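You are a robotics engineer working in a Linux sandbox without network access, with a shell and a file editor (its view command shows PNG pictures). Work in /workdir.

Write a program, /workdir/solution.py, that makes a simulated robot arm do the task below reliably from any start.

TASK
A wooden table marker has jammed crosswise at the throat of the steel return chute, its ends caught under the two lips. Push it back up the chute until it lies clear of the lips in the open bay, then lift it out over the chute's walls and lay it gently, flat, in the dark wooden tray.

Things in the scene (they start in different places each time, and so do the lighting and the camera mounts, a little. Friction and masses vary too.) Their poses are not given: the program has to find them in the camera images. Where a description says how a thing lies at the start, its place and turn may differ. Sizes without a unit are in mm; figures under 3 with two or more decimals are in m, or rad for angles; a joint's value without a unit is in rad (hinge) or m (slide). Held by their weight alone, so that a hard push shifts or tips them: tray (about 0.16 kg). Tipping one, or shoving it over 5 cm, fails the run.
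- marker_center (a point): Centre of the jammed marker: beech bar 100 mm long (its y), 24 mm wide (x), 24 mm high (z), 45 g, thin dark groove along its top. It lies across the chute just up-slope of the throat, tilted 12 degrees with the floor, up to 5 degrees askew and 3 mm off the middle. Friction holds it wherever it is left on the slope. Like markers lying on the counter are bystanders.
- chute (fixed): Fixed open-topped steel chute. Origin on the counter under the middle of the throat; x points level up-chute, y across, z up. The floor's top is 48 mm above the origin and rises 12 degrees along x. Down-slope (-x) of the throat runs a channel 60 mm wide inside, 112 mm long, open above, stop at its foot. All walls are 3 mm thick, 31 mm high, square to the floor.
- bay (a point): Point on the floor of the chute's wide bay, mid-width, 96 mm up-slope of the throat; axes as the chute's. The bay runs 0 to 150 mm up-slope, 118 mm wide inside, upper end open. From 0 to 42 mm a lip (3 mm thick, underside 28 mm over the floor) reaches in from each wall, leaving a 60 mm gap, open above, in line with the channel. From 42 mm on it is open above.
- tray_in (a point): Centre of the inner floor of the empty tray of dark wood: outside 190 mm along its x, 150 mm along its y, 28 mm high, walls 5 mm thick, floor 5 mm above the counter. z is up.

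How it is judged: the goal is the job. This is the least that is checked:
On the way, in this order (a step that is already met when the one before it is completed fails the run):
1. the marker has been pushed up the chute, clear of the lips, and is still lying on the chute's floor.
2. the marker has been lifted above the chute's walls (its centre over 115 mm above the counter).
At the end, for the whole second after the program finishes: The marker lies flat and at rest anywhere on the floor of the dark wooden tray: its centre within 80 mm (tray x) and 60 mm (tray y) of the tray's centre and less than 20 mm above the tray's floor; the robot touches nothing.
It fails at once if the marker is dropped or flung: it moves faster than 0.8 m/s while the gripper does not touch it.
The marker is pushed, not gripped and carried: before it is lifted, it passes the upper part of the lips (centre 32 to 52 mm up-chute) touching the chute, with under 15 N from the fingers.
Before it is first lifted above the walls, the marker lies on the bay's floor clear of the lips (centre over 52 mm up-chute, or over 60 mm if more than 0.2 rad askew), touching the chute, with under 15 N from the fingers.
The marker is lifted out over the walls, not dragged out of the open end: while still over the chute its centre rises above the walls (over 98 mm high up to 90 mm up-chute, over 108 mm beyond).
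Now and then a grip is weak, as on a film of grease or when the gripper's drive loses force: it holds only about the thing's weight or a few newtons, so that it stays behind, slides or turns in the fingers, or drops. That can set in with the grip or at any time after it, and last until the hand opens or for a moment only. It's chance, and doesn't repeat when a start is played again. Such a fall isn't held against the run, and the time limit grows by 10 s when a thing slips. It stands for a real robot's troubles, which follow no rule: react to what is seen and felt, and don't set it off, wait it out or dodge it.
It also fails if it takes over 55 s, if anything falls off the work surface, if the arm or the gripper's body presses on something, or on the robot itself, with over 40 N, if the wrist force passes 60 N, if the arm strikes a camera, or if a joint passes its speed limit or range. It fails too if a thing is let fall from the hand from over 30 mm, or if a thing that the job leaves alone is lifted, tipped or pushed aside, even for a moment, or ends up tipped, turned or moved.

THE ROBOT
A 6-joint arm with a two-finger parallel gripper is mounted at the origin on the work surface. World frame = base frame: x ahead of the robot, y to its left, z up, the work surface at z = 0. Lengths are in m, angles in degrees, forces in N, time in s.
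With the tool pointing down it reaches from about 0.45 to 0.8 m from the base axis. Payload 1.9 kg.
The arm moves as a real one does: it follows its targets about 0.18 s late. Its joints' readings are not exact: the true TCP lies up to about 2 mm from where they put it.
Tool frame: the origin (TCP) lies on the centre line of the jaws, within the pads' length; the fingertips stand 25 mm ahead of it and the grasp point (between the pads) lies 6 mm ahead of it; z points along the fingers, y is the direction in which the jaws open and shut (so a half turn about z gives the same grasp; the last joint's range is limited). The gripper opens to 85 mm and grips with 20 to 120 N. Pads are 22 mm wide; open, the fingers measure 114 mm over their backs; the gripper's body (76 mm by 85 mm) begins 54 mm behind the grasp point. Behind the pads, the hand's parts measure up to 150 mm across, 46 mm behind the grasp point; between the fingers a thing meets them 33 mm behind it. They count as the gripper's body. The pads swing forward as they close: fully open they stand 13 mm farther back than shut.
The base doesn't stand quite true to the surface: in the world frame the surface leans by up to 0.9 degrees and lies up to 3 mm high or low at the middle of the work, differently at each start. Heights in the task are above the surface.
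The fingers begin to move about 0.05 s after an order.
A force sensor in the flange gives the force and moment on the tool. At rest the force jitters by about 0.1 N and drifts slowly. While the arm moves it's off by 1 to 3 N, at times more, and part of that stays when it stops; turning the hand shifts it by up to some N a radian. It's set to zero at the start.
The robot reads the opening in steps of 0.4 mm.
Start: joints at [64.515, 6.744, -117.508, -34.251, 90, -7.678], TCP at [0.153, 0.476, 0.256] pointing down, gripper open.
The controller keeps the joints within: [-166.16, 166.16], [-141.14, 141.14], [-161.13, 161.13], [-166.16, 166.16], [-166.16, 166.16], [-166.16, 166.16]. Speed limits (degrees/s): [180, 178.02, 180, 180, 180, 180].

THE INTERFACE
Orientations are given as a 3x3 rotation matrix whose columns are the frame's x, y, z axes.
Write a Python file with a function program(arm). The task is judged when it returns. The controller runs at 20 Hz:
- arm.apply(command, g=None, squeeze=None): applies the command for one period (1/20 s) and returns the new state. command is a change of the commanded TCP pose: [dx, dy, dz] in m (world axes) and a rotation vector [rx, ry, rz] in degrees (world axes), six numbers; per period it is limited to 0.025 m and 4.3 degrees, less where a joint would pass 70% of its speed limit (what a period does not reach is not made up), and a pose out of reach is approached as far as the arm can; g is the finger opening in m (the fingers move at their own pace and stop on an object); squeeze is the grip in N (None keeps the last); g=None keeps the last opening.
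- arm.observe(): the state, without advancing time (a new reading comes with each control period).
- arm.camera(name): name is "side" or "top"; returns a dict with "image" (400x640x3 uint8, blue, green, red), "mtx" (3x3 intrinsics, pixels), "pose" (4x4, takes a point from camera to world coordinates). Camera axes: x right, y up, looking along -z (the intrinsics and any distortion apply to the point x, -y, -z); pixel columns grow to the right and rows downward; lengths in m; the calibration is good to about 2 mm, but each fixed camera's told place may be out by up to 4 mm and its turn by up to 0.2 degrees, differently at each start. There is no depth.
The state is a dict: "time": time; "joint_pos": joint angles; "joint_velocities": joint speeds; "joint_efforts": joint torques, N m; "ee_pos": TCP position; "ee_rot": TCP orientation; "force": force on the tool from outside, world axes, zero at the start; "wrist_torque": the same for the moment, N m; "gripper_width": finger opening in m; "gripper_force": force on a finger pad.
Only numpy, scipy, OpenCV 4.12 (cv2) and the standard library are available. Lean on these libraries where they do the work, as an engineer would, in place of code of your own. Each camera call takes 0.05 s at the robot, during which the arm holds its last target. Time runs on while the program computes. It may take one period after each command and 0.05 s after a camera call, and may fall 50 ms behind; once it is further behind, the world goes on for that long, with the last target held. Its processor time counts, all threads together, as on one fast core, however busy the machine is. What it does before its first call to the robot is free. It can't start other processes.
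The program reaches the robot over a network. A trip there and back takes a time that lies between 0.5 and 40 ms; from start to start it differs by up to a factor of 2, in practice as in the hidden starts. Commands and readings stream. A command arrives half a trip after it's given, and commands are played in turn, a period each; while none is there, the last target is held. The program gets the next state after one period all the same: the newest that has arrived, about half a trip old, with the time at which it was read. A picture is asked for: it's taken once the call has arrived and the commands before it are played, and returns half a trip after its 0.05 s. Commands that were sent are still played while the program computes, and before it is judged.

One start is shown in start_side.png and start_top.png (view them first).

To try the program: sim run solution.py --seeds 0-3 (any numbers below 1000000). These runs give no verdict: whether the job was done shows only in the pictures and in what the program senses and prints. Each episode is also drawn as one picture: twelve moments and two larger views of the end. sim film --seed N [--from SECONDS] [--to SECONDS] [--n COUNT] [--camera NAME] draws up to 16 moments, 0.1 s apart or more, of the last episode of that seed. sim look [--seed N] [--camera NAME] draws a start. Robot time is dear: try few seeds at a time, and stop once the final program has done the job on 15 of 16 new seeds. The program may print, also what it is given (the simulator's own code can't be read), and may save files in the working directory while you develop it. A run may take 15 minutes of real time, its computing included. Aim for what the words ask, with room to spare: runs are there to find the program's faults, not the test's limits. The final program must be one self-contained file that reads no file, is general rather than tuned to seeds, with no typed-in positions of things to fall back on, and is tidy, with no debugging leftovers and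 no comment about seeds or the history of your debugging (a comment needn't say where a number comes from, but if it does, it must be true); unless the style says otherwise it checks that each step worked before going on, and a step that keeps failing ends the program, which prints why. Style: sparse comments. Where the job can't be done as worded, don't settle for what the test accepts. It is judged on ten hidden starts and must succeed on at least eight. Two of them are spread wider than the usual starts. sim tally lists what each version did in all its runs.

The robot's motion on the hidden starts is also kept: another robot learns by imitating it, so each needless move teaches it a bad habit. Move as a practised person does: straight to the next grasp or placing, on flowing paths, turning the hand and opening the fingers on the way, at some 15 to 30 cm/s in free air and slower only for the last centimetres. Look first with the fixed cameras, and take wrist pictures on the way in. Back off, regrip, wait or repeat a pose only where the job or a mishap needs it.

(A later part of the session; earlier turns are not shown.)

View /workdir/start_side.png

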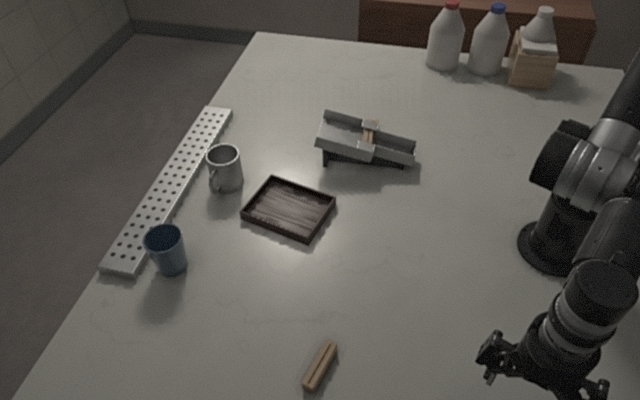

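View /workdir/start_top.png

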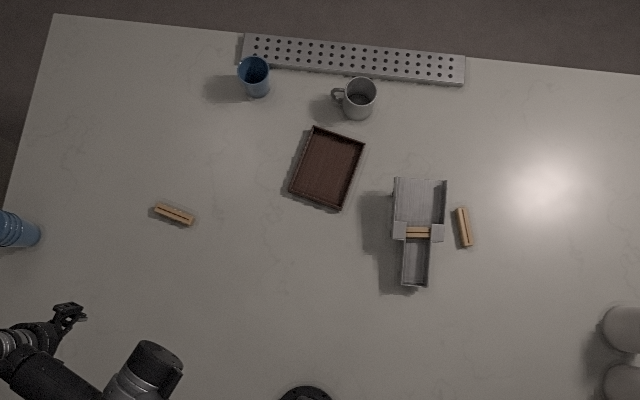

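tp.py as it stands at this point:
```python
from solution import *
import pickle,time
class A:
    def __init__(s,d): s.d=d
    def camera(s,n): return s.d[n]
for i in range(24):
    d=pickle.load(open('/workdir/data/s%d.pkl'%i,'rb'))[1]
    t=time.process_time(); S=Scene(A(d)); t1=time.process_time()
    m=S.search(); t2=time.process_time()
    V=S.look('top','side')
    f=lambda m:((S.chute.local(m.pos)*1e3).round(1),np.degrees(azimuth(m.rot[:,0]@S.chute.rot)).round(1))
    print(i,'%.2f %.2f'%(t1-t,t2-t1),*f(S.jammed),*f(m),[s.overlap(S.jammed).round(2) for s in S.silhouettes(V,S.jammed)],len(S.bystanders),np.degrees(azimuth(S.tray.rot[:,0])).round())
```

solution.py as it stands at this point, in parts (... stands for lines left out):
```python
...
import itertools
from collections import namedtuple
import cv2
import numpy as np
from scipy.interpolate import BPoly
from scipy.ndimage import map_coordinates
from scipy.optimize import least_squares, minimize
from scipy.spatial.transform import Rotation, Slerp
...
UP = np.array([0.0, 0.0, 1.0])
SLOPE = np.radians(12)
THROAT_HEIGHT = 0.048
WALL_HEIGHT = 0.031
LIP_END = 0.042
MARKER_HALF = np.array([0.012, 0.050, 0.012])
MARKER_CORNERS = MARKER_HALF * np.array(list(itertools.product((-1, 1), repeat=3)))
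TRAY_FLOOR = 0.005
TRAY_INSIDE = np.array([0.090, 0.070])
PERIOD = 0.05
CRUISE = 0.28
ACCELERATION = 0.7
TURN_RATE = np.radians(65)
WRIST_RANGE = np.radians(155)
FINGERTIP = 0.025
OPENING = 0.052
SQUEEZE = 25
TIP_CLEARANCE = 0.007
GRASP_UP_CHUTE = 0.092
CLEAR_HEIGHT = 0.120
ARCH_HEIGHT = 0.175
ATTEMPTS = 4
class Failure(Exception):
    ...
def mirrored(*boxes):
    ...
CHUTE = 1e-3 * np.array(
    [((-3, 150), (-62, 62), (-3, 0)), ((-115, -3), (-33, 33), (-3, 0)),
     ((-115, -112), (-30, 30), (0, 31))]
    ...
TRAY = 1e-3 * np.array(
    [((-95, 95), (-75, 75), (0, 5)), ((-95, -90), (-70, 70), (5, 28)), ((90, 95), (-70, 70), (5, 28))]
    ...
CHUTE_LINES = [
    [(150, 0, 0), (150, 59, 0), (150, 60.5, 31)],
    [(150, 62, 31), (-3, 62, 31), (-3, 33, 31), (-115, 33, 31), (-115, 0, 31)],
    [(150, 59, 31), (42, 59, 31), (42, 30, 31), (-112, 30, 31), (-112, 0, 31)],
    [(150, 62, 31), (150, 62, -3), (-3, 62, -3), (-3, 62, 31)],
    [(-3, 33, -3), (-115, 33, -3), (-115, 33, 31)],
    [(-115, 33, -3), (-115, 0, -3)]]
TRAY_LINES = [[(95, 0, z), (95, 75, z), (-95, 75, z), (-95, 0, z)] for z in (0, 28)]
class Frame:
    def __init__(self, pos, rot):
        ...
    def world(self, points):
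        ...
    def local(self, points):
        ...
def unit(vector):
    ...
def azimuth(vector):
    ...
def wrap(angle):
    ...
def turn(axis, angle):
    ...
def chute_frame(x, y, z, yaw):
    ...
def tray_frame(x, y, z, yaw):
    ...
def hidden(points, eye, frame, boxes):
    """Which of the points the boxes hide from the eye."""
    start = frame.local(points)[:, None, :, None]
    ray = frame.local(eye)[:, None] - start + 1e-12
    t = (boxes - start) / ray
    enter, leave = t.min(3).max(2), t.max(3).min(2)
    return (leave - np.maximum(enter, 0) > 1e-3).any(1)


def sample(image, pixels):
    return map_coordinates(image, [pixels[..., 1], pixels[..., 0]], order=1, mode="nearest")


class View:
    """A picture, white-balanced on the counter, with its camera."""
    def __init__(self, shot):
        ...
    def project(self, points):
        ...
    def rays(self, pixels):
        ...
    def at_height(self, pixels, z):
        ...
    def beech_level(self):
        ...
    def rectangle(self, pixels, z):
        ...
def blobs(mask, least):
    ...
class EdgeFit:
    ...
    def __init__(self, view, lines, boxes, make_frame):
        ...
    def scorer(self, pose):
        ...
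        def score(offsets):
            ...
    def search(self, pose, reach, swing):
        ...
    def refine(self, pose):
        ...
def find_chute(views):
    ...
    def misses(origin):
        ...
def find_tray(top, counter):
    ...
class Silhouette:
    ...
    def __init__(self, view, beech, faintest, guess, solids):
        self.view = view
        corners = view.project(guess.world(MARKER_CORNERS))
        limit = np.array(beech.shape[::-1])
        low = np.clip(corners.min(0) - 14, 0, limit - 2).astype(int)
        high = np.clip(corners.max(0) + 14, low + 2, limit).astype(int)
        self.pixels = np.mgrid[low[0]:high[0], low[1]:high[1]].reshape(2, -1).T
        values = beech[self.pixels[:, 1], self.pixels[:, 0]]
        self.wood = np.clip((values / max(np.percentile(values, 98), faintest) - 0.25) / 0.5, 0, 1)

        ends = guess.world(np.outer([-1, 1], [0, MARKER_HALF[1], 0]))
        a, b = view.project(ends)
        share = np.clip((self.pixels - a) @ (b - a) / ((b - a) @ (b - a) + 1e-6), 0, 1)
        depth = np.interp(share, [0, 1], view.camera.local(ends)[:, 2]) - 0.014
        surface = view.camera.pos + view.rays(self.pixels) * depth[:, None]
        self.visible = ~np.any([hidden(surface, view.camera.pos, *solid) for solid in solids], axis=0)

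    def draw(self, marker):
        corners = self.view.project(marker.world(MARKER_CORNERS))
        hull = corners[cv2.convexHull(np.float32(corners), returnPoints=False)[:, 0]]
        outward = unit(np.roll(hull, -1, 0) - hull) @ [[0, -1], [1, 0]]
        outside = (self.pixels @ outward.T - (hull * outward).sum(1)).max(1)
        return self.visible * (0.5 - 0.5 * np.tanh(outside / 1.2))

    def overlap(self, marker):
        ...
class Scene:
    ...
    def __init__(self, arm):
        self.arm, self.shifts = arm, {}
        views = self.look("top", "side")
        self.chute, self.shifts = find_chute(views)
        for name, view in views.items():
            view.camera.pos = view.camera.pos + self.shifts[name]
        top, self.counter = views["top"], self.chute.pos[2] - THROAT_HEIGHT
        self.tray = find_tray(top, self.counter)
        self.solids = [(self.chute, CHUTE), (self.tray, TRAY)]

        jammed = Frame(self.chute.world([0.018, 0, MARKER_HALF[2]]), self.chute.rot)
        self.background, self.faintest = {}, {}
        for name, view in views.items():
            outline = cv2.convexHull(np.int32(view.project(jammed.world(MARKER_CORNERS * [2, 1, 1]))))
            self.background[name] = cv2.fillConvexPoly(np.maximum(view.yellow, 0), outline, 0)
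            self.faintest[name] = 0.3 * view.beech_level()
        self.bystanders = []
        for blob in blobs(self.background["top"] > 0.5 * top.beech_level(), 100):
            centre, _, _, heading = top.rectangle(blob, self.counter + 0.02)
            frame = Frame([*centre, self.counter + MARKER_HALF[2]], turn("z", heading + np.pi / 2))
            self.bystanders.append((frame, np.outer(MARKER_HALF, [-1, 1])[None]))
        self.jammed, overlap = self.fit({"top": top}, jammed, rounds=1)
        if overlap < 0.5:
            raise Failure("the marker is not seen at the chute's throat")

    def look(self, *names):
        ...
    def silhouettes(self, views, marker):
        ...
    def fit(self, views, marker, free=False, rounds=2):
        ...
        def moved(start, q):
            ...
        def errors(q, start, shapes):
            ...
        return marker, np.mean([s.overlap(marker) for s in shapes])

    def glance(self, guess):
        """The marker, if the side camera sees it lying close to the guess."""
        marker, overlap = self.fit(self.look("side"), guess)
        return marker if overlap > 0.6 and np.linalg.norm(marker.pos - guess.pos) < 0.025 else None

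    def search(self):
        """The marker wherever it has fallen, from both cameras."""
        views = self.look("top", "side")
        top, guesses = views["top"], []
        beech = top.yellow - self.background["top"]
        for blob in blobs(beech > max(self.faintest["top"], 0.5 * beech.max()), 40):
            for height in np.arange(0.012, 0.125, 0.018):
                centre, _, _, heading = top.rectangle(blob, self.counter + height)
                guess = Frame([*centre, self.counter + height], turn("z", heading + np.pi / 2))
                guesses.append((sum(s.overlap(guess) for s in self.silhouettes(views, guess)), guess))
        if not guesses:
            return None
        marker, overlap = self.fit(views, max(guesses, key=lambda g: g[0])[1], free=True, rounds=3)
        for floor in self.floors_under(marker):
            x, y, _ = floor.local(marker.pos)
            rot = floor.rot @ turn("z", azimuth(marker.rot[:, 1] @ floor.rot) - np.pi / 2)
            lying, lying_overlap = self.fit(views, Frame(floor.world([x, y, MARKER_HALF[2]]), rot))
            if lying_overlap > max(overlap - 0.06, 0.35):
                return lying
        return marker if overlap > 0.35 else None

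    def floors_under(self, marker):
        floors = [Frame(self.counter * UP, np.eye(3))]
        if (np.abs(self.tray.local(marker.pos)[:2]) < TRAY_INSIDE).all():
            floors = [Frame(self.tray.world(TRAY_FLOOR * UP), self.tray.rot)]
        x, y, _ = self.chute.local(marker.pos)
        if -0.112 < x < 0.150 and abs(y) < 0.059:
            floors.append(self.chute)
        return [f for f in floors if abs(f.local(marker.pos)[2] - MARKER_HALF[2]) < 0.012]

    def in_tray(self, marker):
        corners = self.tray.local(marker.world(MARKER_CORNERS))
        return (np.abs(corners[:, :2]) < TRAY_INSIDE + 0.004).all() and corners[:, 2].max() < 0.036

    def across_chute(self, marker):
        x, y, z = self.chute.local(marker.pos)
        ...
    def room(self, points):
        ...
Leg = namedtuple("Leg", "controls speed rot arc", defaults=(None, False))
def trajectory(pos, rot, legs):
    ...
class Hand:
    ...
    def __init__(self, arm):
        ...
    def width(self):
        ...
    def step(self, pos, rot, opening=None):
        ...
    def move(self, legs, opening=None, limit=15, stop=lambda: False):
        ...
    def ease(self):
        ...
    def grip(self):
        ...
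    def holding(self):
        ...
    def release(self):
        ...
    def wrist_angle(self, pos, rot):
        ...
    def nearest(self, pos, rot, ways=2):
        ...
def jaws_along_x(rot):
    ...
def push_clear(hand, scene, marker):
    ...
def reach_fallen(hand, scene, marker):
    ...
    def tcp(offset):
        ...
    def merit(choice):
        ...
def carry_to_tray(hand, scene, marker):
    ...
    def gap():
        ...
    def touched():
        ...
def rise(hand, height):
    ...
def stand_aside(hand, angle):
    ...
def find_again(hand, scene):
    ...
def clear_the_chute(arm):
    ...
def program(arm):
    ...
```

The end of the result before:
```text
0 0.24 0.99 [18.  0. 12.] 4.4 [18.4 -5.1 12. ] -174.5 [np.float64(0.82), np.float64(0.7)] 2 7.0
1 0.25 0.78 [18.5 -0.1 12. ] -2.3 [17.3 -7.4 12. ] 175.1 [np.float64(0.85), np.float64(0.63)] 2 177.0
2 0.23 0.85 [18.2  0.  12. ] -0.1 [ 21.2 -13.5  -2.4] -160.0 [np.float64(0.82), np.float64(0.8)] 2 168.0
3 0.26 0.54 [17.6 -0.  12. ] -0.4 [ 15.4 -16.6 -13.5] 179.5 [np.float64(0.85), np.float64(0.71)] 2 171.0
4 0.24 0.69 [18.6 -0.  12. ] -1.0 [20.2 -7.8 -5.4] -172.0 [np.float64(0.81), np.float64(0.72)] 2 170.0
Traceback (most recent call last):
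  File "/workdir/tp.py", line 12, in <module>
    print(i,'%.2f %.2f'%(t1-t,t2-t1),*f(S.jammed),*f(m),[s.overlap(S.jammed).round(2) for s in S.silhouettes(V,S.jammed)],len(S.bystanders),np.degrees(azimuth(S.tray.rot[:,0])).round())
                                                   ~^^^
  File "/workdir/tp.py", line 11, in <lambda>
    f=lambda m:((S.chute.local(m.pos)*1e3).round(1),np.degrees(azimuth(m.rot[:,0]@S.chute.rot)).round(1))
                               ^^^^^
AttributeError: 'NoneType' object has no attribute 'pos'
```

```bash
cd /workdir; python - <<'E'
s=open('solution.py').read()
a=s.index('    start = frame.local(points)[:, None, :, None]'); b=s.index('def sample')
s=s[:a]+'''    start = np.ascontiguousarray(frame.local(points).T)
    ray = frame.local(eye)[:, None] - start + 1e-12
    enter, leave = 0, 1
    for axis in range(3):
        low, high = (boxes[:, axis].T[..., None] - start[axis]) / ray[axis]
        enter, leave = np.maximum(enter, np.minimum(low, high)), np.minimum(leave, np.maximum(low, high))
    return (leave - enter > 1e-3).any(0)


'''+s[b:]
s=s.replace('''        outside = (self.pixels @ outward.T - (hull * outward).sum(1)).max(1)
''','''        outside = (outward @ self.pixels.T - (hull * outward).sum(1, keepdims=True)).max(0)
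''')
a=s.index('    def search(self):'); b=s.index('    def in_tray')
s=s[:a]+'''    def search(self):
        """The marker wherever it has fallen: flat on a floor, or else propped up on something."""
        views = self.look("top", "side")
        top = views["top"]
        beech = top.yellow - self.background["top"]
        found = []
        for blob in sorted(blobs(beech > max(self.faintest["top"], 0.5 * beech.max()), 40), key=len)[-2:]:
            guesses = []
            for z in self.counter + np.arange(0.012, 0.125, 0.016):
                centre, _, _, heading = top.rectangle(blob, z + 0.006)
                guesses.append(Frame([*centre, z], turn("z", heading + np.pi / 2)))
            for floor, reach in self.floors:
                guess = min(guesses, key=lambda g: abs(floor.local(g.pos)[2] - MARKER_HALF[2]))
                x, y, _ = floor.local(guess.pos)
                if abs(x) < reach[0] and abs(y) < reach[1]:
                    rot = floor.rot @ turn("z", azimuth(guess.rot[:, 0] @ floor.rot))
                    marker, overlap = self.fit(views, Frame(floor.world([x, y, MARKER_HALF[2]]), rot))
                    found.append((overlap + 0.03, marker))
                    if floor is not self.chute:
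                        break
            guess = max(guesses, key=lambda g: sum(s.overlap(g) for s in self.silhouettes(views, g)))
            found.append(self.fit(views, guess, free=True)[::-1])
        overlap, marker = max(found, key=lambda f: f[0], default=(0, None))
        return marker if overlap > 0.35 else None

'''+s[b:]
s=s.replace('''        self.solids = [(self.chute, CHUTE), (self.tray, TRAY)]
''','''        self.solids = [(self.chute, CHUTE), (self.tray, TRAY)]
        self.floors = [(self.chute, (0.150, 0.059)),
                       (Frame(self.tray.world(TRAY_FLOOR * UP), self.tray.rot), TRAY_INSIDE),
                       (Frame(self.counter * UP, np.eye(3)), (np.inf, np.inf))]
''')
open('solution.py','w').write(s)
E
OMP_NUM_THREADS=1 OPENBLAS_NUM_THREADS=1 python tp.py
```

```text
0 0.12 0.25 [18.  0. 12.] 4.4 [18.2 -3.2 12. ] -174.6 [np.float64(0.82), np.float64(0.7)] 2 7.0
1 0.21 0.30 [18.5 -0.1 12. ] -2.3 [17.3 -7.2 12. ] 175.0 [np.float64(0.85), np.float64(0.63)] 2 177.0
2 0.23 0.29 [18.2  0.  12. ] -0.1 [18.1 -0.1 12. ] -179.3 [np.float64(0.82), np.float64(0.8)] 2 168.0
3 0.21 0.16 [17.6 -0.  12. ] -0.4 [17.5 -6.5 12. ] 179.5 [np.float64(0.85), np.float64(0.71)] 2 171.0
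4 0.11 0.15 [18.6 -0.  12. ] -1.0 [18.6 -2.5 12. ] -178.0 [np.float64(0.81), np.float64(0.72)] 2 170.0
5 0.11 0.12 [18.5 -0.  12. ] -0.6 [18.8 -8.6 12. ] -178.5 [np.float64(0.76), np.float64(0.6)] 2 167.0
6 0.12 0.17 [18.7  0.  12. ] -2.5 [18.6 -0.8 12. ] 177.3 [np.float64(0.83), np.float64(0.82)] 2 175.0
7 0.13 0.13 [18.3 -0.  12. ] -2.4 [18.8 -6.4 12. ] -179.9 [np.float64(0.87), np.float64(0.7)] 2 9.0
8 0.12 0.17 [18.2 -0.  12. ] -2.2 [17.3 -1.7 12. ] 174.0 [np.float64(0.85), np.float64(0.67)] 2 176.0
9 0.17 0.22 [16.8  0.1 12. ] -4.1 [15.6 -5.2 12. ] 172.4 [np.float64(0.83), np.float64(0.61)] 2 11.0
10 0.17 0.21 [17.6 -0.  12. ] 0.3 [18.5 -4.6 12. ] -177.4 [np.float64(0.82), np.float64(0.72)] 2 10.0
11 0.19 0.24 [18.4  0.  12. ] 1.2 [19.2 -3.8 12. ] -176.1 [np.float64(0.85), np.float64(0.76)] 2 170.0
12 0.18 0.18 [18.1 -0.  12. ] -3.0 [18.  -6.8 12. ] 178.2 [np.float64(0.83), np.float64(0.72)] 2 169.0
13 0.17 0.20 [16.2  0.2 12. ] -3.7 [16.8 -8.3 12. ] 179.3 [np.float64(0.83), np.float64(0.61)] 2 166.0
14 0.17 0.18 [17.6 -0.  12. ] 0.8 [17.4 -4.5 12. ] 179.1 [np.float64(0.86), np.float64(0.71)] 2 7.0
15 0.18 0.18 [17.6  0.  12. ] 0.8 [17.5 -1.7 12. ] -177.9 [np.float64(0.84), np.float64(0.76)] 2 176.0
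16 0.11 0.13 [17.3  0.  12. ] -2.8 [16.3 -6.4 12. ] 175.6 [np.float64(0.85), np.float64(0.67)] 2 10.0
17 0.11 0.15 [19.4 -0.1 12. ] -3.5 [19.2 -2.6 12. ] 178.2 [np.float64(0.84), np.float64(0.77)] 2 3.0
18 0.11 0.15 [18.4  0.  12. ] 3.5 [19.2 -8.4 12. ] -175.8 [np.float64(0.85), np.float64(0.74)] 2 2.0
19 0.13 0.14 [17.7  0.  12. ] -0.6 [17.7 -6.1 12. ] -178.7 [np.float64(0.85), np.float64(0.64)] 2 1.0
20 0.13 0.12 [17.7  0.  12. ] -1.3 [17.8 -6.4 12. ] -180.0 [np.float64(0.81), np.float64(0.68)] 2 14.0
21 0.11 0.13 [18.5  0.  12. ] 4.4 [18.7 -3.  12. ] -174.5 [np.float64(0.83), np.float64(0.8)] 2 169.0
22 0.13 0.15 [19.2 -0.  12. ] -0.6 [18.  -6.5 12. ] 177.8 [np.float64(0.83), np.float64(0.64)] 2 10.0
23 0.14 0.13 [16.7  0.1 12. ] -3.0 [17.6 -3.5 12. ] 180.0 [np.float64(0.85), np.float64(0.73)] 2 171.0
```

```bash
cd /workdir; sed -i 's/\[:, 2\]) - 0.014/[:, 2]) - 0.005/; s/self.solids = \[(self.chute, CHUTE), (self.tray, TRAY)\]/self.solids = [(self.chute, CHUTE), (self.tray, TRAY[1:])]/' solution.py; OMP_NUM_THREADS=1 OPENBLAS_NUM_THREADS=1 python tp.py | head -12
cat > mk.py <<'E'
# builds dev.py: solution + logging (+ optional deliberate let-go for recovery tests)
import sys
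s=open('/workdir/solution.py').read()
s+='''

import pickle
DROP=%s
_program=program
class Spy:
    def __init__(s,arm): s.arm=arm; s.log=[]; s.shots=[]; s.held=None; s.n=0; s.done=False
    def observe(s): return s.arm.observe()
    def camera(s,n):
        d=s.arm.camera(n); s.shots.append((n,d)); return d
    def apply(s,c,g=None,q=None):
        if DROP and s.held is not None and not s.done:
            s.n+=1; k=DROP[int(s.key)%%len(DROP)]
            if k<=s.n<k+3: g=0.04
            if s.n==k+3: g=0.0; s.done=True
        st=s.arm.apply(c,g,q); s.log.append((np.array(c),g,st))
        if s.held is None and st['gripper_force']>10: s.held=1
        return st
def wrapf(o,name,spy):
    f=getattr(o,name) if not isinstance(o,dict) else o[name]
    def w(*a,**k):
        r=f(*a,**k); st=spy.arm.observe()
        m=r[1] if name in('push_clear','reach_fallen') else r[0] if name=='fit' else r
        if name=='fit': spy.ov.append(round(float(r[1]),2)); return r
        x=(m.pos.round(3),m.rot[:,1].round(2)) if isinstance(m,Frame) else m
        print('%%.2f'%%st['time'],name,r[0] if isinstance(r,tuple) else '',x,'ee',st['ee_pos'].round(4),'w %%.4f'%%st['gripper_width'],spy.ov); spy.ov=[]
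        return r
    if isinstance(o,dict): o[name]=w
    else: setattr(o,name,w)
def program(arm):
    spy=Spy(arm); spy.ov=[]
    spy.key=int(abs(arm.observe()['joint_pos'][1])*1e7)%%1000003
    for n in ('push_clear','reach_fallen','carry_to_tray'): wrapf(globals(),n,spy)
    for n in ('glance','search','fit'): wrapf(Scene,n,spy)
    try: _program(spy)
    finally:
        print('log',spy.key); pickle.dump((spy.log,spy.shots),open('/workdir/data/l%%d.pkl'%%spy.key,'wb'))
'''%(sys.argv[1] if len(sys.argv)>1 else None)
open('/workdir/dev.py','w').write(s)
E
python mk.py; sim run dev.py --seeds 0-1
```

```text
0 0.20 0.24 [18.  0. 12.] 4.4 [18.  -1.8 12. ] -174.1 [np.float64(0.82), np.float64(0.72)] 2 7.0
1 0.20 0.21 [18.5 -0.  12. ] -2.3 [17.7 -2.9 12. ] 175.2 [np.float64(0.85), np.float64(0.73)] 2 177.0
2 0.20 0.20 [18.2  0.  12. ] -0.1 [18.1  0.3 12. ] -179.3 [np.float64(0.82), np.float64(0.81)] 2 168.0
3 0.19 0.19 [17.6  0.  12. ] -0.4 [17.5 -1.7 12. ] 179.7 [np.float64(0.85), np.float64(0.84)] 2 171.0
4 0.18 0.25 [18.6 -0.  12. ] -1.0 [18.4  3.2 12. ] -178.2 [np.float64(0.81), np.float64(0.74)] 2 170.0
5 0.18 0.20 [18.5 -0.  12. ] -0.6 [18.7 -2.1 12. ] -178.6 [np.float64(0.76), np.float64(0.69)] 2 167.0
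6 0.22 0.22 [18.7 -0.  12. ] -2.5 [18.7  2.7 12. ] 177.3 [np.float64(0.83), np.float64(0.83)] 2 175.0
7 0.22 0.22 [18.3 -0.  12. ] -2.4 [18.8 -1.8 12. ] -179.9 [np.float64(0.87), np.float64(0.78)] 2 9.0
8 0.20 0.24 [18.2 -0.  12. ] -2.2 [17.5  0.5 12. ] 174.0 [np.float64(0.85), np.float64(0.69)] 2 176.0
9 0.14 0.20 [16.8  0.1 12. ] -4.1 [16.3  0.3 12. ] 172.2 [np.float64(0.84), np.float64(0.68)] 2 11.0
10 0.18 0.24 [17.6 -0.  12. ] 0.3 [18.2  2.2 12. ] -177.4 [np.float64(0.82), np.float64(0.76)] 2 10.0
11 0.21 0.21 [18.4  0.  12. ] 1.2 [19.1 -1.4 12. ] -176.1 [np.float64(0.85), np.float64(0.78)] 2 170.0
seed 0: ran (9.82 s, 0.07 s of it while the program computed)
  peaks (forces smoothed over 0.04 s; joint_speed as a share of its limit): {'wrist_N': 18.41, 'joint_speed': 0.35}
  printed:
    4.19 push_clear True (array([0.628, 0.055, 0.079]), array([0.34, 0.94, 0.  ])) ee [0.6153 0.0606 0.0969] w 0.0519 [0.82]
    7.59 carry_to_tray  (array([ 0.565, -0.159,  0.017]), array([-0.12,  0.99,  0.  ])) ee [ 0.5653 -0.1586  0.0356] w 0.0417 []
    8.51 glance  (array([ 0.566, -0.149,  0.017]), array([-0.14,  0.99,  0.  ])) ee [ 0.5635 -0.1578  0.1381] w 0.0440 [0.81]
    The marker lies in the tray.
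    log 727767
seed 1: ran (13.75 s, 0.07 s of it while the program computed)
  peaks (forces smoothed over 0.04 s; joint_speed as a share of its limit): {'wrist_N': 37.39, 'joint_speed': 0.27}
  printed:
    5.01 push_clear True (array([ 0.666, -0.094,  0.08 ]), array([-0.33,  0.95,  0.  ])) ee [ 0.6527 -0.0988  0.0975] w 0.0519 [0.85]
    5.81 carry_to_tray  None ee [ 0.6617 -0.0955  0.1232] w 0.0165 []
    6.28 glance  (array([ 0.664, -0.092,  0.079]), array([-0.29,  0.96,  0.01])) ee [ 0.6614 -0.0929  0.1642] w 0.0000 [0.75]
    Setback: the marker slipped from the fingers.
    7.17 push_clear True (array([ 0.664, -0.092,  0.079]), array([-0.33,  0.95,  0.  ])) ee [ 0.6578 -0.0937  0.1064] w 0.0519 []
    11.53 carry_to_tray  (array([0.42 , 0.198, 0.018]), array([ 0.05,  1.  , -0.  ])) ee [0.4197 0.1979 0.0307] w 0.0417 []
    12.44 glance  (array([0.417, 0.192, 0.018]), array([0.04, 1.  , 0.  ])) ee [0.4199 0.198  0.1345] w 0.0440 [0.9]
    The marker lies in the tray.
    log 724490
seed 0 drawn, picture: /workdir/pics/film_27_0.png
seed 1 drawn, picture: /workdir/pics/film_27_1.png
2 run
```

View /workdir/pics/film_27_1.png

```bash
cd /workdir; cat > lg.py <<'E'
import pickle,sys,numpy as np
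L,_=pickle.load(open('/workdir/data/l%s.pkl'%sys.argv[1],'rb')); a,b=map(float,sys.argv[2:4])
np.set_printoptions(suppress=True)
for c,g,s in L:
    if a<=s['time']<=b: print('%.2f'%s['time'],'v%4.0f vz%5.0f'%(np.linalg.norm(c[:3])*2e4,c[2]*2e4),(s['ee_pos']*1e3).round(1),s['force'].round(1),g,'%.1f %.1f'%(s['gripper_width']*1e3,s['gripper_force']))
E
python lg.py 727767 2.5 7.8; echo; python lg.py 724490 5 8;  python lg.py 724490 10.4 11.7
```

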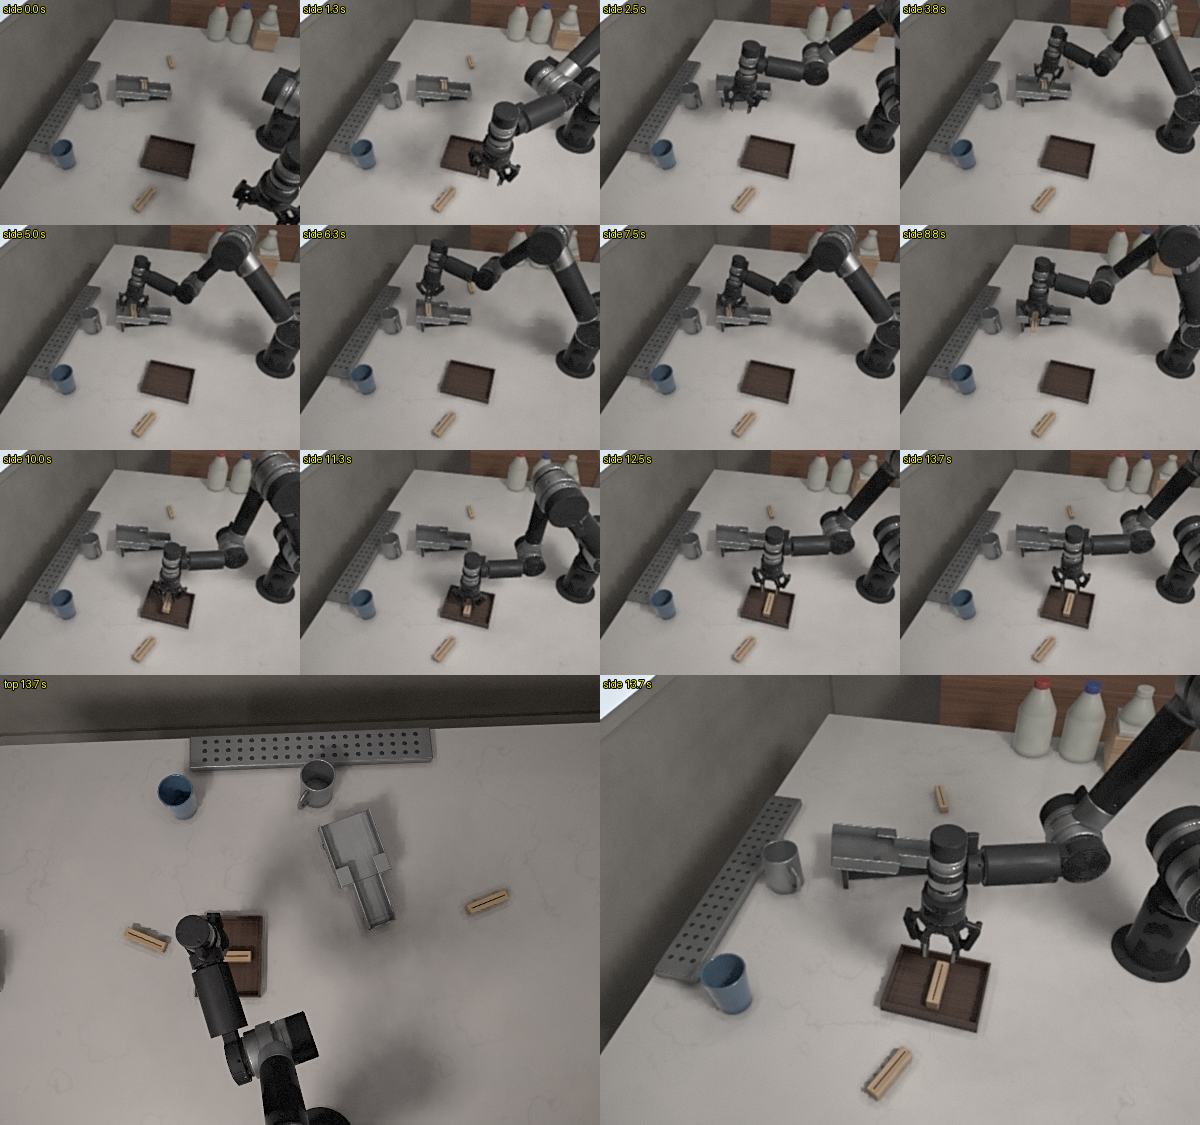

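```text
2.54 v 210 vz -151 [532.9 128.9 168.7] [-1.1  0.  -0. ] 0.052 51.9 0.0
2.59 v 176 vz -144 [537.2 118.4 162.2] [-0.4  0.  -0.3] 0.052 51.9 0.0
2.64 v 141 vz -128 [540.9 109.  155.1] [ 0.8 -0.3 -0.1] 0.052 51.9 0.0
2.69 v 106 vz -102 [543.7 101.2 147.6] [-0.2 -0.6 -0.4] 0.052 51.9 0.0
2.74 v  90 vz  -88 [545.6  95.1 140.1] [ 0.4  0.3 -1.2] 0.052 51.9 0.0
2.79 v  89 vz  -87 [546.8  90.7 132.9] [ 0.5  0.1 -0.6] 0.052 51.9 0.0
2.84 v  89 vz  -87 [547.7  87.7 126.5] [ 0.1 -0.6 -0.7] 0.052 51.9 0.0
2.89 v  89 vz  -87 [548.9  85.7 121.2] [ 0.3 -0.6 -0.1] 0.052 51.9 0.0
2.94 v  89 vz  -87 [550.2  84.4 116.5] [1.3 0.6 0.1] 0.052 51.9 0.0
2.99 v  88 vz  -86 [551.3  83.5 112. ] [-0.1 -0.2 -0.5] 0.052 51.9 0.0
3.04 v  64 vz  -62 [552.4  82.8 107.6] [0.5 0.7 0.4] 0.052 51.9 0.0
3.09 v  49 vz  -47 [553.3  82.3 103.3] [ 0.3  0.9 -0.1] 0.052 51.9 0.0
3.14 v  49 vz  -43 [554.1  82.1  99.1] [ 0.1 -0.8 -0.3] 0.052 51.9 0.0
3.19 v  49 vz  -31 [554.8  81.9  95.4] [ 0.2 -0.5 -0.1] 0.052 51.9 0.0
3.24 v  49 vz   -9 [555.6  81.7  92.2] [ 0.1 -0.   0.1] 0.052 51.9 0.0
3.29 v  54 vz    9 [556.7  81.4  89.6] [-0.4  0.3 -0.4] 0.052 51.9 0.0
3.34 v  75 vz   16 [558.2  81.   87.8] [-0.4 -0.1 -0.8] 0.052 51.9 0.0
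3.39 v  79 vz   16 [560.4  80.4  87.2] [-0.8  0.1 -0.6] 0.052 51.9 0.0
3.44 v  79 vz   16 [563.5  79.6  87.8] [-0.7  0.3  0.1] 0.052 51.9 0.0
3.49 v  79 vz   16 [566.5  78.6  88.1] [-0.9  1.  -0.3] 0.052 51.9 0.0
3.54 v  79 vz   16 [569.5  77.5  88.3] [-1.   0.8 -0.8] 0.052 51.9 0.4
3.59 v  79 vz   16 [572.8  76.4  88.7] [-1.1  1.2 -0.4] 0.052 51.9 0.4
3.64 v  79 vz   16 [576.2  75.1  89.2] [-1.1  0.1 -1.2] 0.052 51.9 0.4
3.69 v  79 vz   16 [579.6  73.8  89.8] [-1.3  0.5 -0.3] 0.052 51.9 0.4
3.74 v  79 vz   16 [583.1  72.5  90.4] [-1.6  0.5 -0.3] 0.052 51.9 0.4
3.79 v  79 vz   16 [586.7  71.2  91. ] [-1.   0.   0.2] 0.052 51.9 0.4
3.84 v  79 vz   16 [590.2  69.8  91.7] [-1.2  0.3  0.1] 0.052 51.9 0.4
3.89 v  79 vz   16 [593.8  68.5  92.4] [-0.8  0.7 -0.4] 0.052 51.9 0.4
3.94 v  79 vz   16 [597.4  67.2  93.1] [-1.7  1.1 -0.7] 0.052 51.9 0.4
3.99 v  79 vz   16 [601.   65.8  93.8] [-1.4  1.4  0.7] 0.052 51.9 0.4
4.04 v  79 vz   16 [604.6  64.5  94.6] [-1.   0.9  0.2] 0.052 51.9 0.4
4.09 v  77 vz   16 [608.2  63.2  95.3] [-1.   0.9 -0.1] 0.052 51.9 0.4
4.14 v  45 vz    9 [611.8  61.9  96.1] [-1.1 -0.  -0.2] 0.052 51.9 0.4
4.19 v  24 vz    5 [615.3  60.6  96.9] [-0.3  0.  -0.8] 0.052 51.9 0.2
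4.24 v   0 vz    0 [618.4  59.4  97.6] [ 0.2 -0.4 -0. ] 0.0 51.9 0.1
4.29 v   0 vz    0 [620.7  58.5  98.2] [-0.3  0.9 -0.9] 0.0 48.3 0.1
4.34 v   0 vz    0 [622.3  58.   98.6] [-1.3  0.7 -1.1] 0.0 41.3 0.4
4.39 v   0 vz    0 [623.2  57.6  98.8] [-1.3  0.8 -1. ] 0.0 33.8 0.3
4.44 v   0 vz    0 [623.6  57.4  98.8] [-0.8  0.8 -0.9] 0.0 26.3 0.3
4.49 v   0 vz    0 [624.   57.4  99. ] [-4.2  1.   1.4] 0.0 23.6 27.8
4.54 v   0 vz    0 [624.2  57.3  99. ] [-2.2  0.4  1.8] 0.0 23.6 27.5
4.59 v  19 vz   19 [624.3  57.3  99. ] [-4.   0.4  3.3] None 23.6 27.8
4.64 v  51 vz   51 [624.3  57.3  99. ] [-6.7 -0.1  6.3] None 23.6 28.2
4.69 v  87 vz   87 [624.4  57.3  99. ] [-10.7   0.   13. ] None 23.6 29.2
4.74 v 122 vz  122 [624.3  57.3  99. ] [0.2 0.  0.5] None 23.6 27.3
4.79 v 157 vz  157 [623.6  57.3  99.4] [-0.7 -0.1 -2.5] None 23.6 27.1
4.84 v 179 vz  179 [623.4  57.3 102.1] [ 0.   0.1 -2.1] None 23.6 27.1
4.89 v 166 vz  166 [623.5  57.3 107.5] [ 0.4  0.4 -2.2] None 23.6 27.1
4.94 v 131 vz  130 [623.6  57.3 114.5] [ 0.1  0.5 -1.5] None 23.6 27.1
4.99 v 121 vz  112 [623.9  57.2 122.2] [ 0.8  0.1 -1. ] None 23.6 27.1
5.04 v 139 vz  110 [624.2  56.7 129.9] [ 0.5 -0.3 -0.9] None 23.6 27.1
5.09 v 170 vz  106 [624.4  55.8 137. ] [-0.2  0.8 -1.8] None 23.6 27.1
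5.14 v 206 vz   96 [624.2  53.7 143.3] [-0.7  0.1 -2.7] None 23.6 27.1
5.19 v 241 vz   81 [623.9  50.  149.2] [-0.2 -0.2 -0.9] None 23.6 27.1
5.24 v 271 vz   63 [623.5  44.6 154.8] [ 0.5  0.8 -1.4] None 23.6 27.1
5.29 v 279 vz   40 [623.1  37.1 160.1] [ 0.6  1.1 -1.1] None 23.6 27.1
5.34 v 279 vz   20 [622.5  27.7 165. ] [-0.2  1.3 -0.1] None 23.6 27.1
5.39 v 279 vz    2 [621.5  16.8 169.2] [-0.1  1.4 -1.5] None 23.6 27.1
5.44 v 279 vz  -17 [620.1   4.7 172.4] [-0.5  0.6  0.2] None 23.6 27.1
5.49 v 279 vz  -33 [617.9  -8.1 174.3] [-0.4 -0.2  0.2] None 23.6 27.1
5.54 v 279 vz  -50 [615.3 -21.2 175.2] [-0.7  0.8 -0.2] None 23.6 27.1
5.59 v 279 vz  -70 [612.2 -34.5 175.1] [-2.2  1.2  0.1] None 23.6 27.2
5.64 v 279 vz  -89 [608.8 -47.8 174. ] [-1.9  0.4 -0.6] None 23.6 27.2
5.69 v 279 vz -111 [605.1 -61.  172. ] [-1.2  0.5  0.4] None 23.6 27.2
5.74 v 279 vz -137 [601.1 -74.  169.1] [-1.2  0.3  0.4] None 23.6 27.2
5.79 v 274 vz -160 [597.1 -86.6 166.1] [-1.4 -0.5 -0.4] None 23.6 27.1
5.84 v 258 vz -176 [593.5 -99.  163.1] [-1.1 -0.4 -0.4] None 23.6 27.1
5.89 v 244 vz -190 [ 589.9 -110.7  158.7] [-2.3 -1.1  0.7] None 23.6 27.1
5.94 v 235 vz -203 [ 586.  -121.3  152.2] [-1.4 -0.3  0.5] None 23.6 27.1
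5.99 v 224 vz -207 [ 581.5 -130.3  143.4] [-2.1  1.  -0.5] None 23.6 27.1
6.04 v 195 vz -189 [ 577.8 -138.   134.1] [-2.9 -0.7  0. ] None 23.6 27.1
6.09 v 158 vz -157 [ 575.  -144.3  124.7] [-2.7  0.1 -1.1] None 23.6 27.1
6.14 v 116 vz -115 [ 572.7 -149.2  115.2] [-3.6  0.   0.1] None 23.6 27.1
6.19 v 105 vz -105 [ 570.9 -152.7  106. ] [-3.5 -1.4 -0.7] None 23.6 27.1
6.24 v 115 vz -115 [ 569.5 -154.9   97.7] [-4.5  0.1 -1.2] None 23.6 27.1
6.29 v 117 vz -117 [ 568.7 -156.4   90.4] [-4.1 -0.5 -0.1] None 23.6 27.1
6.34 v  90 vz  -90 [ 568.2 -157.4   83.9] [-3.4  0.  -0.5] None 23.6 27.1
6.39 v  57 vz  -57 [ 568.  -157.9   77.9] [-3.5 -0.6 -0.6] None 23.6 27.1
6.44 v  50 vz  -50 [ 567.8 -158.2   72.3] [-3.7  0.4 -1.1] None 23.6 27.1
6.49 v  50 vz  -50 [ 567.4 -158.5   67.2] [-4.   0.  -0.9] None 23.6 27.1
6.54 v  50 vz  -50 [ 567.  -158.5   62.7] [-4.  -0.2 -0.6] None 23.6 27.1
6.59 v  49 vz  -49 [ 566.6 -158.5   58.8] [-3.7  0.2 -0.8] None 23.6 27.1
6.64 v  28 vz  -28 [ 566.4 -158.5   55.5] [-3.5  0.2 -0.2] None 23.6 27.1
6.69 v  18 vz  -18 [ 566.2 -158.5   52.6] [-2.8  0.6 -0.5] None 23.6 27.1
6.74 v  18 vz  -18 [ 566.  -158.5   50.1] [-4.   0.4 -0.5] None 23.6 27.1
6.79 v  18 vz  -18 [ 565.9 -158.5   48.1] [-4.1  0.1 -0.7] None 23.6 27.1
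6.84 v  18 vz  -18 [ 565.8 -158.5   46.5] [-3.9  0.3 -1. ] None 23.6 27.1
6.89 v  18 vz  -18 [ 565.7 -158.5   45.2] [-3.6  0.3  0.3] None 23.6 27.1
6.94 v  18 vz  -18 [ 565.7 -158.5   44. ] [-3.8  0.4 -0.1] None 23.6 27.1
6.99 v  18 vz  -18 [ 565.6 -158.5   43. ] [-3.6  0.3 -0.3] None 23.6 27.1
7.04 v  18 vz  -18 [ 565.5 -158.4   41.9] [-3.8  0.  -0.4] None 23.6 27.1
7.09 v  18 vz  -18 [ 565.4 -158.4   40.9] [-4.2  0.6 -0.4] None 23.6 27.1
7.14 v  18 vz  -18 [ 565.3 -158.4   39.8] [-3.7  0.6  0.3] None 23.6 27.1
7.19 v  18 vz  -18 [ 565.2 -158.3   38.8] [-3.3  0.6 -0.1] None 23.6 27.1
7.24 v  18 vz  -18 [ 565.1 -158.3   37.7] [-2.8  0.7 -1. ] None 23.6 27.1
7.29 v  18 vz  -18 [ 565.  -158.3   36.7] [-3.6  0.4 -0.9] None 23.6 27.1
7.34 v  18 vz  -18 [ 564.8 -158.3   35.7] [-5.9  3.   7. ] None 23.6 28.4
7.39 v  91 vz   87 [ 565.2 -158.5   35.7] [-14.4   7.1  20.5] None 23.6 29.9
7.44 v   0 vz    0 [ 565.4 -158.5   35.7] [-9.8  4.9 12.5] 0.044 23.6 28.8
7.49 v   0 vz    0 [ 565.3 -158.6   35.5] [-3.5 -0.2 -1. ] 0.044 27.1 0.0
7.54 v   0 vz    0 [ 565.3 -158.6   35.6] [-3.1  0.7 -0.4] 0.044 34.2 0.0
7.59 v   0 vz    0 [ 565.3 -158.6   35.6] [-3.   0.2 -0.3] 0.044 41.7 0.0
7.64 v  31 vz   31 [ 565.2 -158.5   35.5] [-2.7  0.4 -0.3] None 44.0 0.0
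7.69 v  39 vz   39 [ 565.  -158.5   35.7] [-2.5  0.7 -0.3] None 44.0 0.0
7.74 v  84 vz   84 [ 564.7 -158.3   36.2] [-3.   0.7 -0.7] None 44.0 0.0
7.79 v 118 vz  118 [ 564.4 -158.2   37.5] [-3.   0.9 -1. ] None 44.0 0.0

5.01 v  24 vz    5 [652.7 -98.8  97.5] [0.4 2.6 0.7] 0.052 51.9 0.2
5.06 v   0 vz    0 [655.8 -97.8  98.3] [0.3 2.9 0.7] 0.0 51.9 0.2
5.11 v   0 vz    0 [658.2 -97.   98.8] [0.7 1.9 1.4] 0.0 48.3 0.3
5.16 v   0 vz    0 [659.8 -96.4  99.2] [0.4 2.1 1.6] 0.0 41.3 0.4
5.21 v   0 vz    0 [660.7 -96.1  99.4] [0.5 2.4 1.5] 0.0 33.8 0.4
5.26 v   0 vz    0 [661.2 -95.9  99.4] [0.  2.9 1.3] 0.0 26.3 0.4
5.31 v   0 vz    0 [661.6 -95.8  99.7] [-2.   3.1  3.1] 0.0 23.2 27.4
5.36 v   0 vz    0 [661.8 -95.7  99.7] [-0.4  2.8  2.1] 0.0 23.2 27.1
5.41 v  19 vz   19 [661.9 -95.7  99.7] [-1.6  2.8  3.4] None 23.2 27.3
5.46 v  50 vz   50 [661.9 -95.7  99.7] [-0.1  2.8  2.8] None 23.2 27.1
5.51 v  86 vz   86 [661.9 -95.7  99.6] [0.3 2.3 4.4] None 23.2 27.4
5.56 v 120 vz  120 [661.7 -95.6  99.3] [2.  2.7 1.4] None 24.0 5.1
5.61 v 155 vz  155 [661.1 -95.5  99.9] [ 0.7  3.1 -0.4] None 24.0 3.0
5.66 v 177 vz  177 [660.9 -95.4 102.8] [ 0.7  2.9 -0.6] None 24.0 2.6
5.71 v 154 vz  154 [660.9 -95.4 108.1] [ 0.7  2.2 -1.6] None 24.0 2.0
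5.76 v 117 vz  116 [661.2 -95.5 115.2] [ 0.8  2.8 -0.2] None 23.6 0.2
5.81 v 105 vz   94 [661.7 -95.5 123.2] [ 0.7  2.2 -0.1] None 16.5 0.0
5.86 v  14 vz   14 [662.1 -95.2 130.9] [1.3 2.1 0.7] None 8.3 0.0
5.91 v  40 vz   40 [662.2 -94.6 137.4] [0.9 3.8 0.7] None 0.8 0.0
5.96 v  67 vz   67 [662.1 -93.9 142.4] [0.5 2.7 0.6] None 0.0 0.0
6.01 v  94 vz   94 [661.8 -93.4 145.9] [0.9 2.8 0.6] None 0.0 0.0
6.06 v  94 vz   94 [661.5 -93.1 148.7] [1.9 2.5 0.5] None 0.0 0.0
6.11 v  67 vz   67 [661.1 -92.9 151.7] [ 0.8  3.4 -0.3] None 0.0 0.0
6.16 v  40 vz   40 [661.  -92.8 155.4] [ 1.2  3.  -0.3] None 0.0 0.0
6.21 v  14 vz   14 [661.2 -92.8 159.4] [0.7 3.1 1. ] None 0.0 0.0
6.33 v  21 vz  -19 [661.6 -92.9 166.7] [0.8 3.1 0.5] 0.052 0.0 0.0
6.38 v  47 vz  -43 [661.5 -92.9 168. ] [0.5 2.9 0.7] 0.052 3.5 0.0
6.42 v  83 vz  -78 [661.5 -92.9 168.5] [1.2 3.1 1.1] 0.052 11.0 0.0
6.47 v 118 vz -111 [661.5 -92.9 168.5] [1.5 2.9 0.8] 0.052 18.5 0.0
6.53 v 151 vz -145 [661.3 -92.9 168.3] [1.6 2.3 1.2] 0.052 25.9 0.0
6.58 v 152 vz -149 [660.8 -92.7 166.8] [1.2 3.3 2.2] 0.052 33.4 0.0
6.62 v 118 vz -118 [659.5 -92.4 162.6] [1.9 3.  2.5] 0.052 40.9 0.0
6.67 v  91 vz  -89 [657.8 -92.2 156.2] [0.6 2.3 1.3] 0.052 48.3 0.0
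6.72 v  88 vz  -86 [656.4 -92.2 149.5] [1.2 1.8 1.2] 0.052 51.9 0.0
6.78 v  88 vz  -86 [655.8 -92.3 143.4] [0.9 3.2 0.8] 0.052 51.9 0.0
6.83 v  88 vz  -86 [655.7 -92.6 137.9] [0.7 3.5 0.6] 0.052 51.9 0.0
6.88 v  88 vz  -86 [655.9 -92.9 132.8] [1.6 2.8 1.3] 0.052 51.9 0.0
6.92 v  88 vz  -86 [656.1 -93.1 127.6] [1.4 3.2 1. ] 0.052 51.9 0.0
6.97 v  66 vz  -65 [656.  -93.2 122.3] [1.  3.2 1.5] 0.052 51.9 0.0
7.03 v  49 vz  -48 [655.9 -93.1 117. ] [1.  2.5 0.9] 0.052 51.9 0.0
7.08 v  49 vz  -48 [656.2 -93.2 112.5] [0.6 2.6 1. ] 0.052 51.9 0.0
7.12 v  45 vz  -44 [656.9 -93.4 109. ] [0.6 2.9 1.6] 0.052 51.9 0.0
7.17 v  17 vz  -16 [657.8 -93.7 106.4] [0.7 3.  0.6] 0.052 51.9 0.0
7.22 v   0 vz    0 [658.6 -93.9 104.2] [1.2 2.1 0.6] 0.0 51.9 0.0
7.28 v   0 vz    0 [659.2 -94.1 102.4] [1.3 2.2 0.5] 0.0 48.3 0.0
7.33 v   0 vz    0 [659.5 -94.2 101.1] [0.9 2.5 1.1] 0.0 41.3 0.0
7.38 v   0 vz    0 [659.8 -94.2 100.4] [0.9 2.5 1.3] 0.0 33.8 0.0
7.42 v   0 vz    0 [660.  -94.3 100.2] [0.5 2.1 1.3] 0.0 26.3 0.0
7.47 v   0 vz    0 [660.3 -94.4 100.4] [-1.7  3.2  3. ] 0.0 23.2 26.8
7.53 v   0 vz    0 [660.5 -94.4 100.4] [-2.4  3.3  4. ] 0.0 23.2 26.8
7.58 v  19 vz   19 [660.5 -94.4 100.4] [-3.6  3.5  6. ] None 23.2 27.1
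7.62 v  50 vz   50 [660.5 -94.4 100.4] [-3.6  4.1  5.8] None 23.2 27.1
7.67 v  85 vz   85 [660.5 -94.5 100.4] [-0.5  2.6  3.2] None 23.2 26.7
7.72 v 120 vz  120 [660.5 -94.4 100.4] [0.9 2.4 0.5] None 23.2 26.4
7.78 v 154 vz  154 [660.2 -94.4 101.1] [1.1 2.6 0.2] None 23.2 26.4
7.83 v 177 vz  177 [659.8 -94.2 103.6] [ 0.6  3.4 -0.3] None 23.2 26.4
7.88 v 155 vz  155 [659.6 -94.2 108.5] [ 1.5  2.9 -1.5] None 23.2 26.4
7.92 v 118 vz  117 [659.8 -94.3 115.5] [ 0.6  2.  -0.2] None 23.2 25.4
7.97 v 104 vz   94 [660.3 -94.4 123.5] [2.  3.  0.5] None 23.6 22.2
10.43 v  18 vz  -18 [420.8 198.4  47. ] [1.3 1.5 0.1] None 23.6 21.8
10.47 v  18 vz  -18 [420.7 198.4  45.7] [ 1.8  1.7 -0.2] None 23.6 21.8
10.53 v  18 vz  -18 [420.6 198.3  44.6] [ 1.1  1.7 -0.1] None 23.6 21.8
10.57 v  18 vz  -18 [420.5 198.3  43.5] [ 1.3  1.5 -0.5] None 23.6 21.8
10.62 v  18 vz  -18 [420.4 198.2  42.4] [ 2.   1.1 -1. ] None 23.6 21.8
10.68 v  18 vz  -18 [420.3 198.2  41.5] [1.  1.2 2.5] None 23.6 21.9
10.72 v  18 vz  -18 [420.3 198.2  40.7] [2.  0.9 2.5] None 23.6 21.8
10.78 v  18 vz  -18 [420.2 198.2  39.8] [3.2 1.2 2.9] None 23.6 21.8
10.82 v  18 vz  -18 [420.1 198.   38.8] [3.3 1.9 2.9] None 23.6 21.8
10.88 v  18 vz  -18 [419.8 198.   37.7] [3.7 1.7 2.9] None 23.6 21.8
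10.93 v  18 vz  -18 [419.6 197.9  36.6] [3.4 1.2 2.5] None 23.6 21.8
10.97 v  18 vz  -18 [419.4 197.8  35.5] [3.6 1.5 3.3] None 23.6 21.8
11.03 v  18 vz  -18 [419.3 197.8  34.6] [3.1 1.6 2.7] None 23.6 21.8
11.07 v  18 vz  -18 [419.4 197.8  33.6] [1.6 1.6 2.9] None 23.6 21.8
11.12 v  18 vz  -18 [419.4 197.8  32.6] [0.9 1.5 2.2] None 23.6 21.8
11.18 v  18 vz  -18 [419.4 197.9  31.7] [-0.2  1.2  3. ] None 23.6 21.8
11.22 v  18 vz  -18 [419.8 198.   31.5] [-9.3 -4.8 25.2] None 23.6 27.1
11.28 v  99 vz   98 [420.2 198.1  31.4] [-19.1  -7.6  37. ] None 23.6 29.1
11.32 v   6 vz   -3 [420.3 198.1  31.4] [-14.4  -5.9  32.2] None 23.6 29.4
11.38 v   0 vz    0 [420.3 198.1  31.4] [-14.1  -6.2  32.3] 0.044 23.6 29.4
11.43 v   0 vz    0 [420.3 198.1  31.2] [1.7 0.7 0.5] 0.044 27.1 0.0
11.47 v   0 vz    0 [419.9 198.   30.9] [1.4 0.5 0.1] 0.044 34.2 0.0
11.53 v   0 vz    0 [419.7 197.9  30.7] [ 1.4  0.8 -0.1] 0.044 41.7 0.0
11.57 v  31 vz   31 [419.6 197.9  30.8] [ 1.7  0.7 -0.1] None 44.0 0.0
11.62 v  39 vz   39 [419.7 197.9  31.3] [ 1.3  0.7 -0.5] None 44.0 0.0
11.68 v  84 vz   84 [419.8 198.   32.2] [ 1.3  0.5 -0.7] None 44.0 0.0
```

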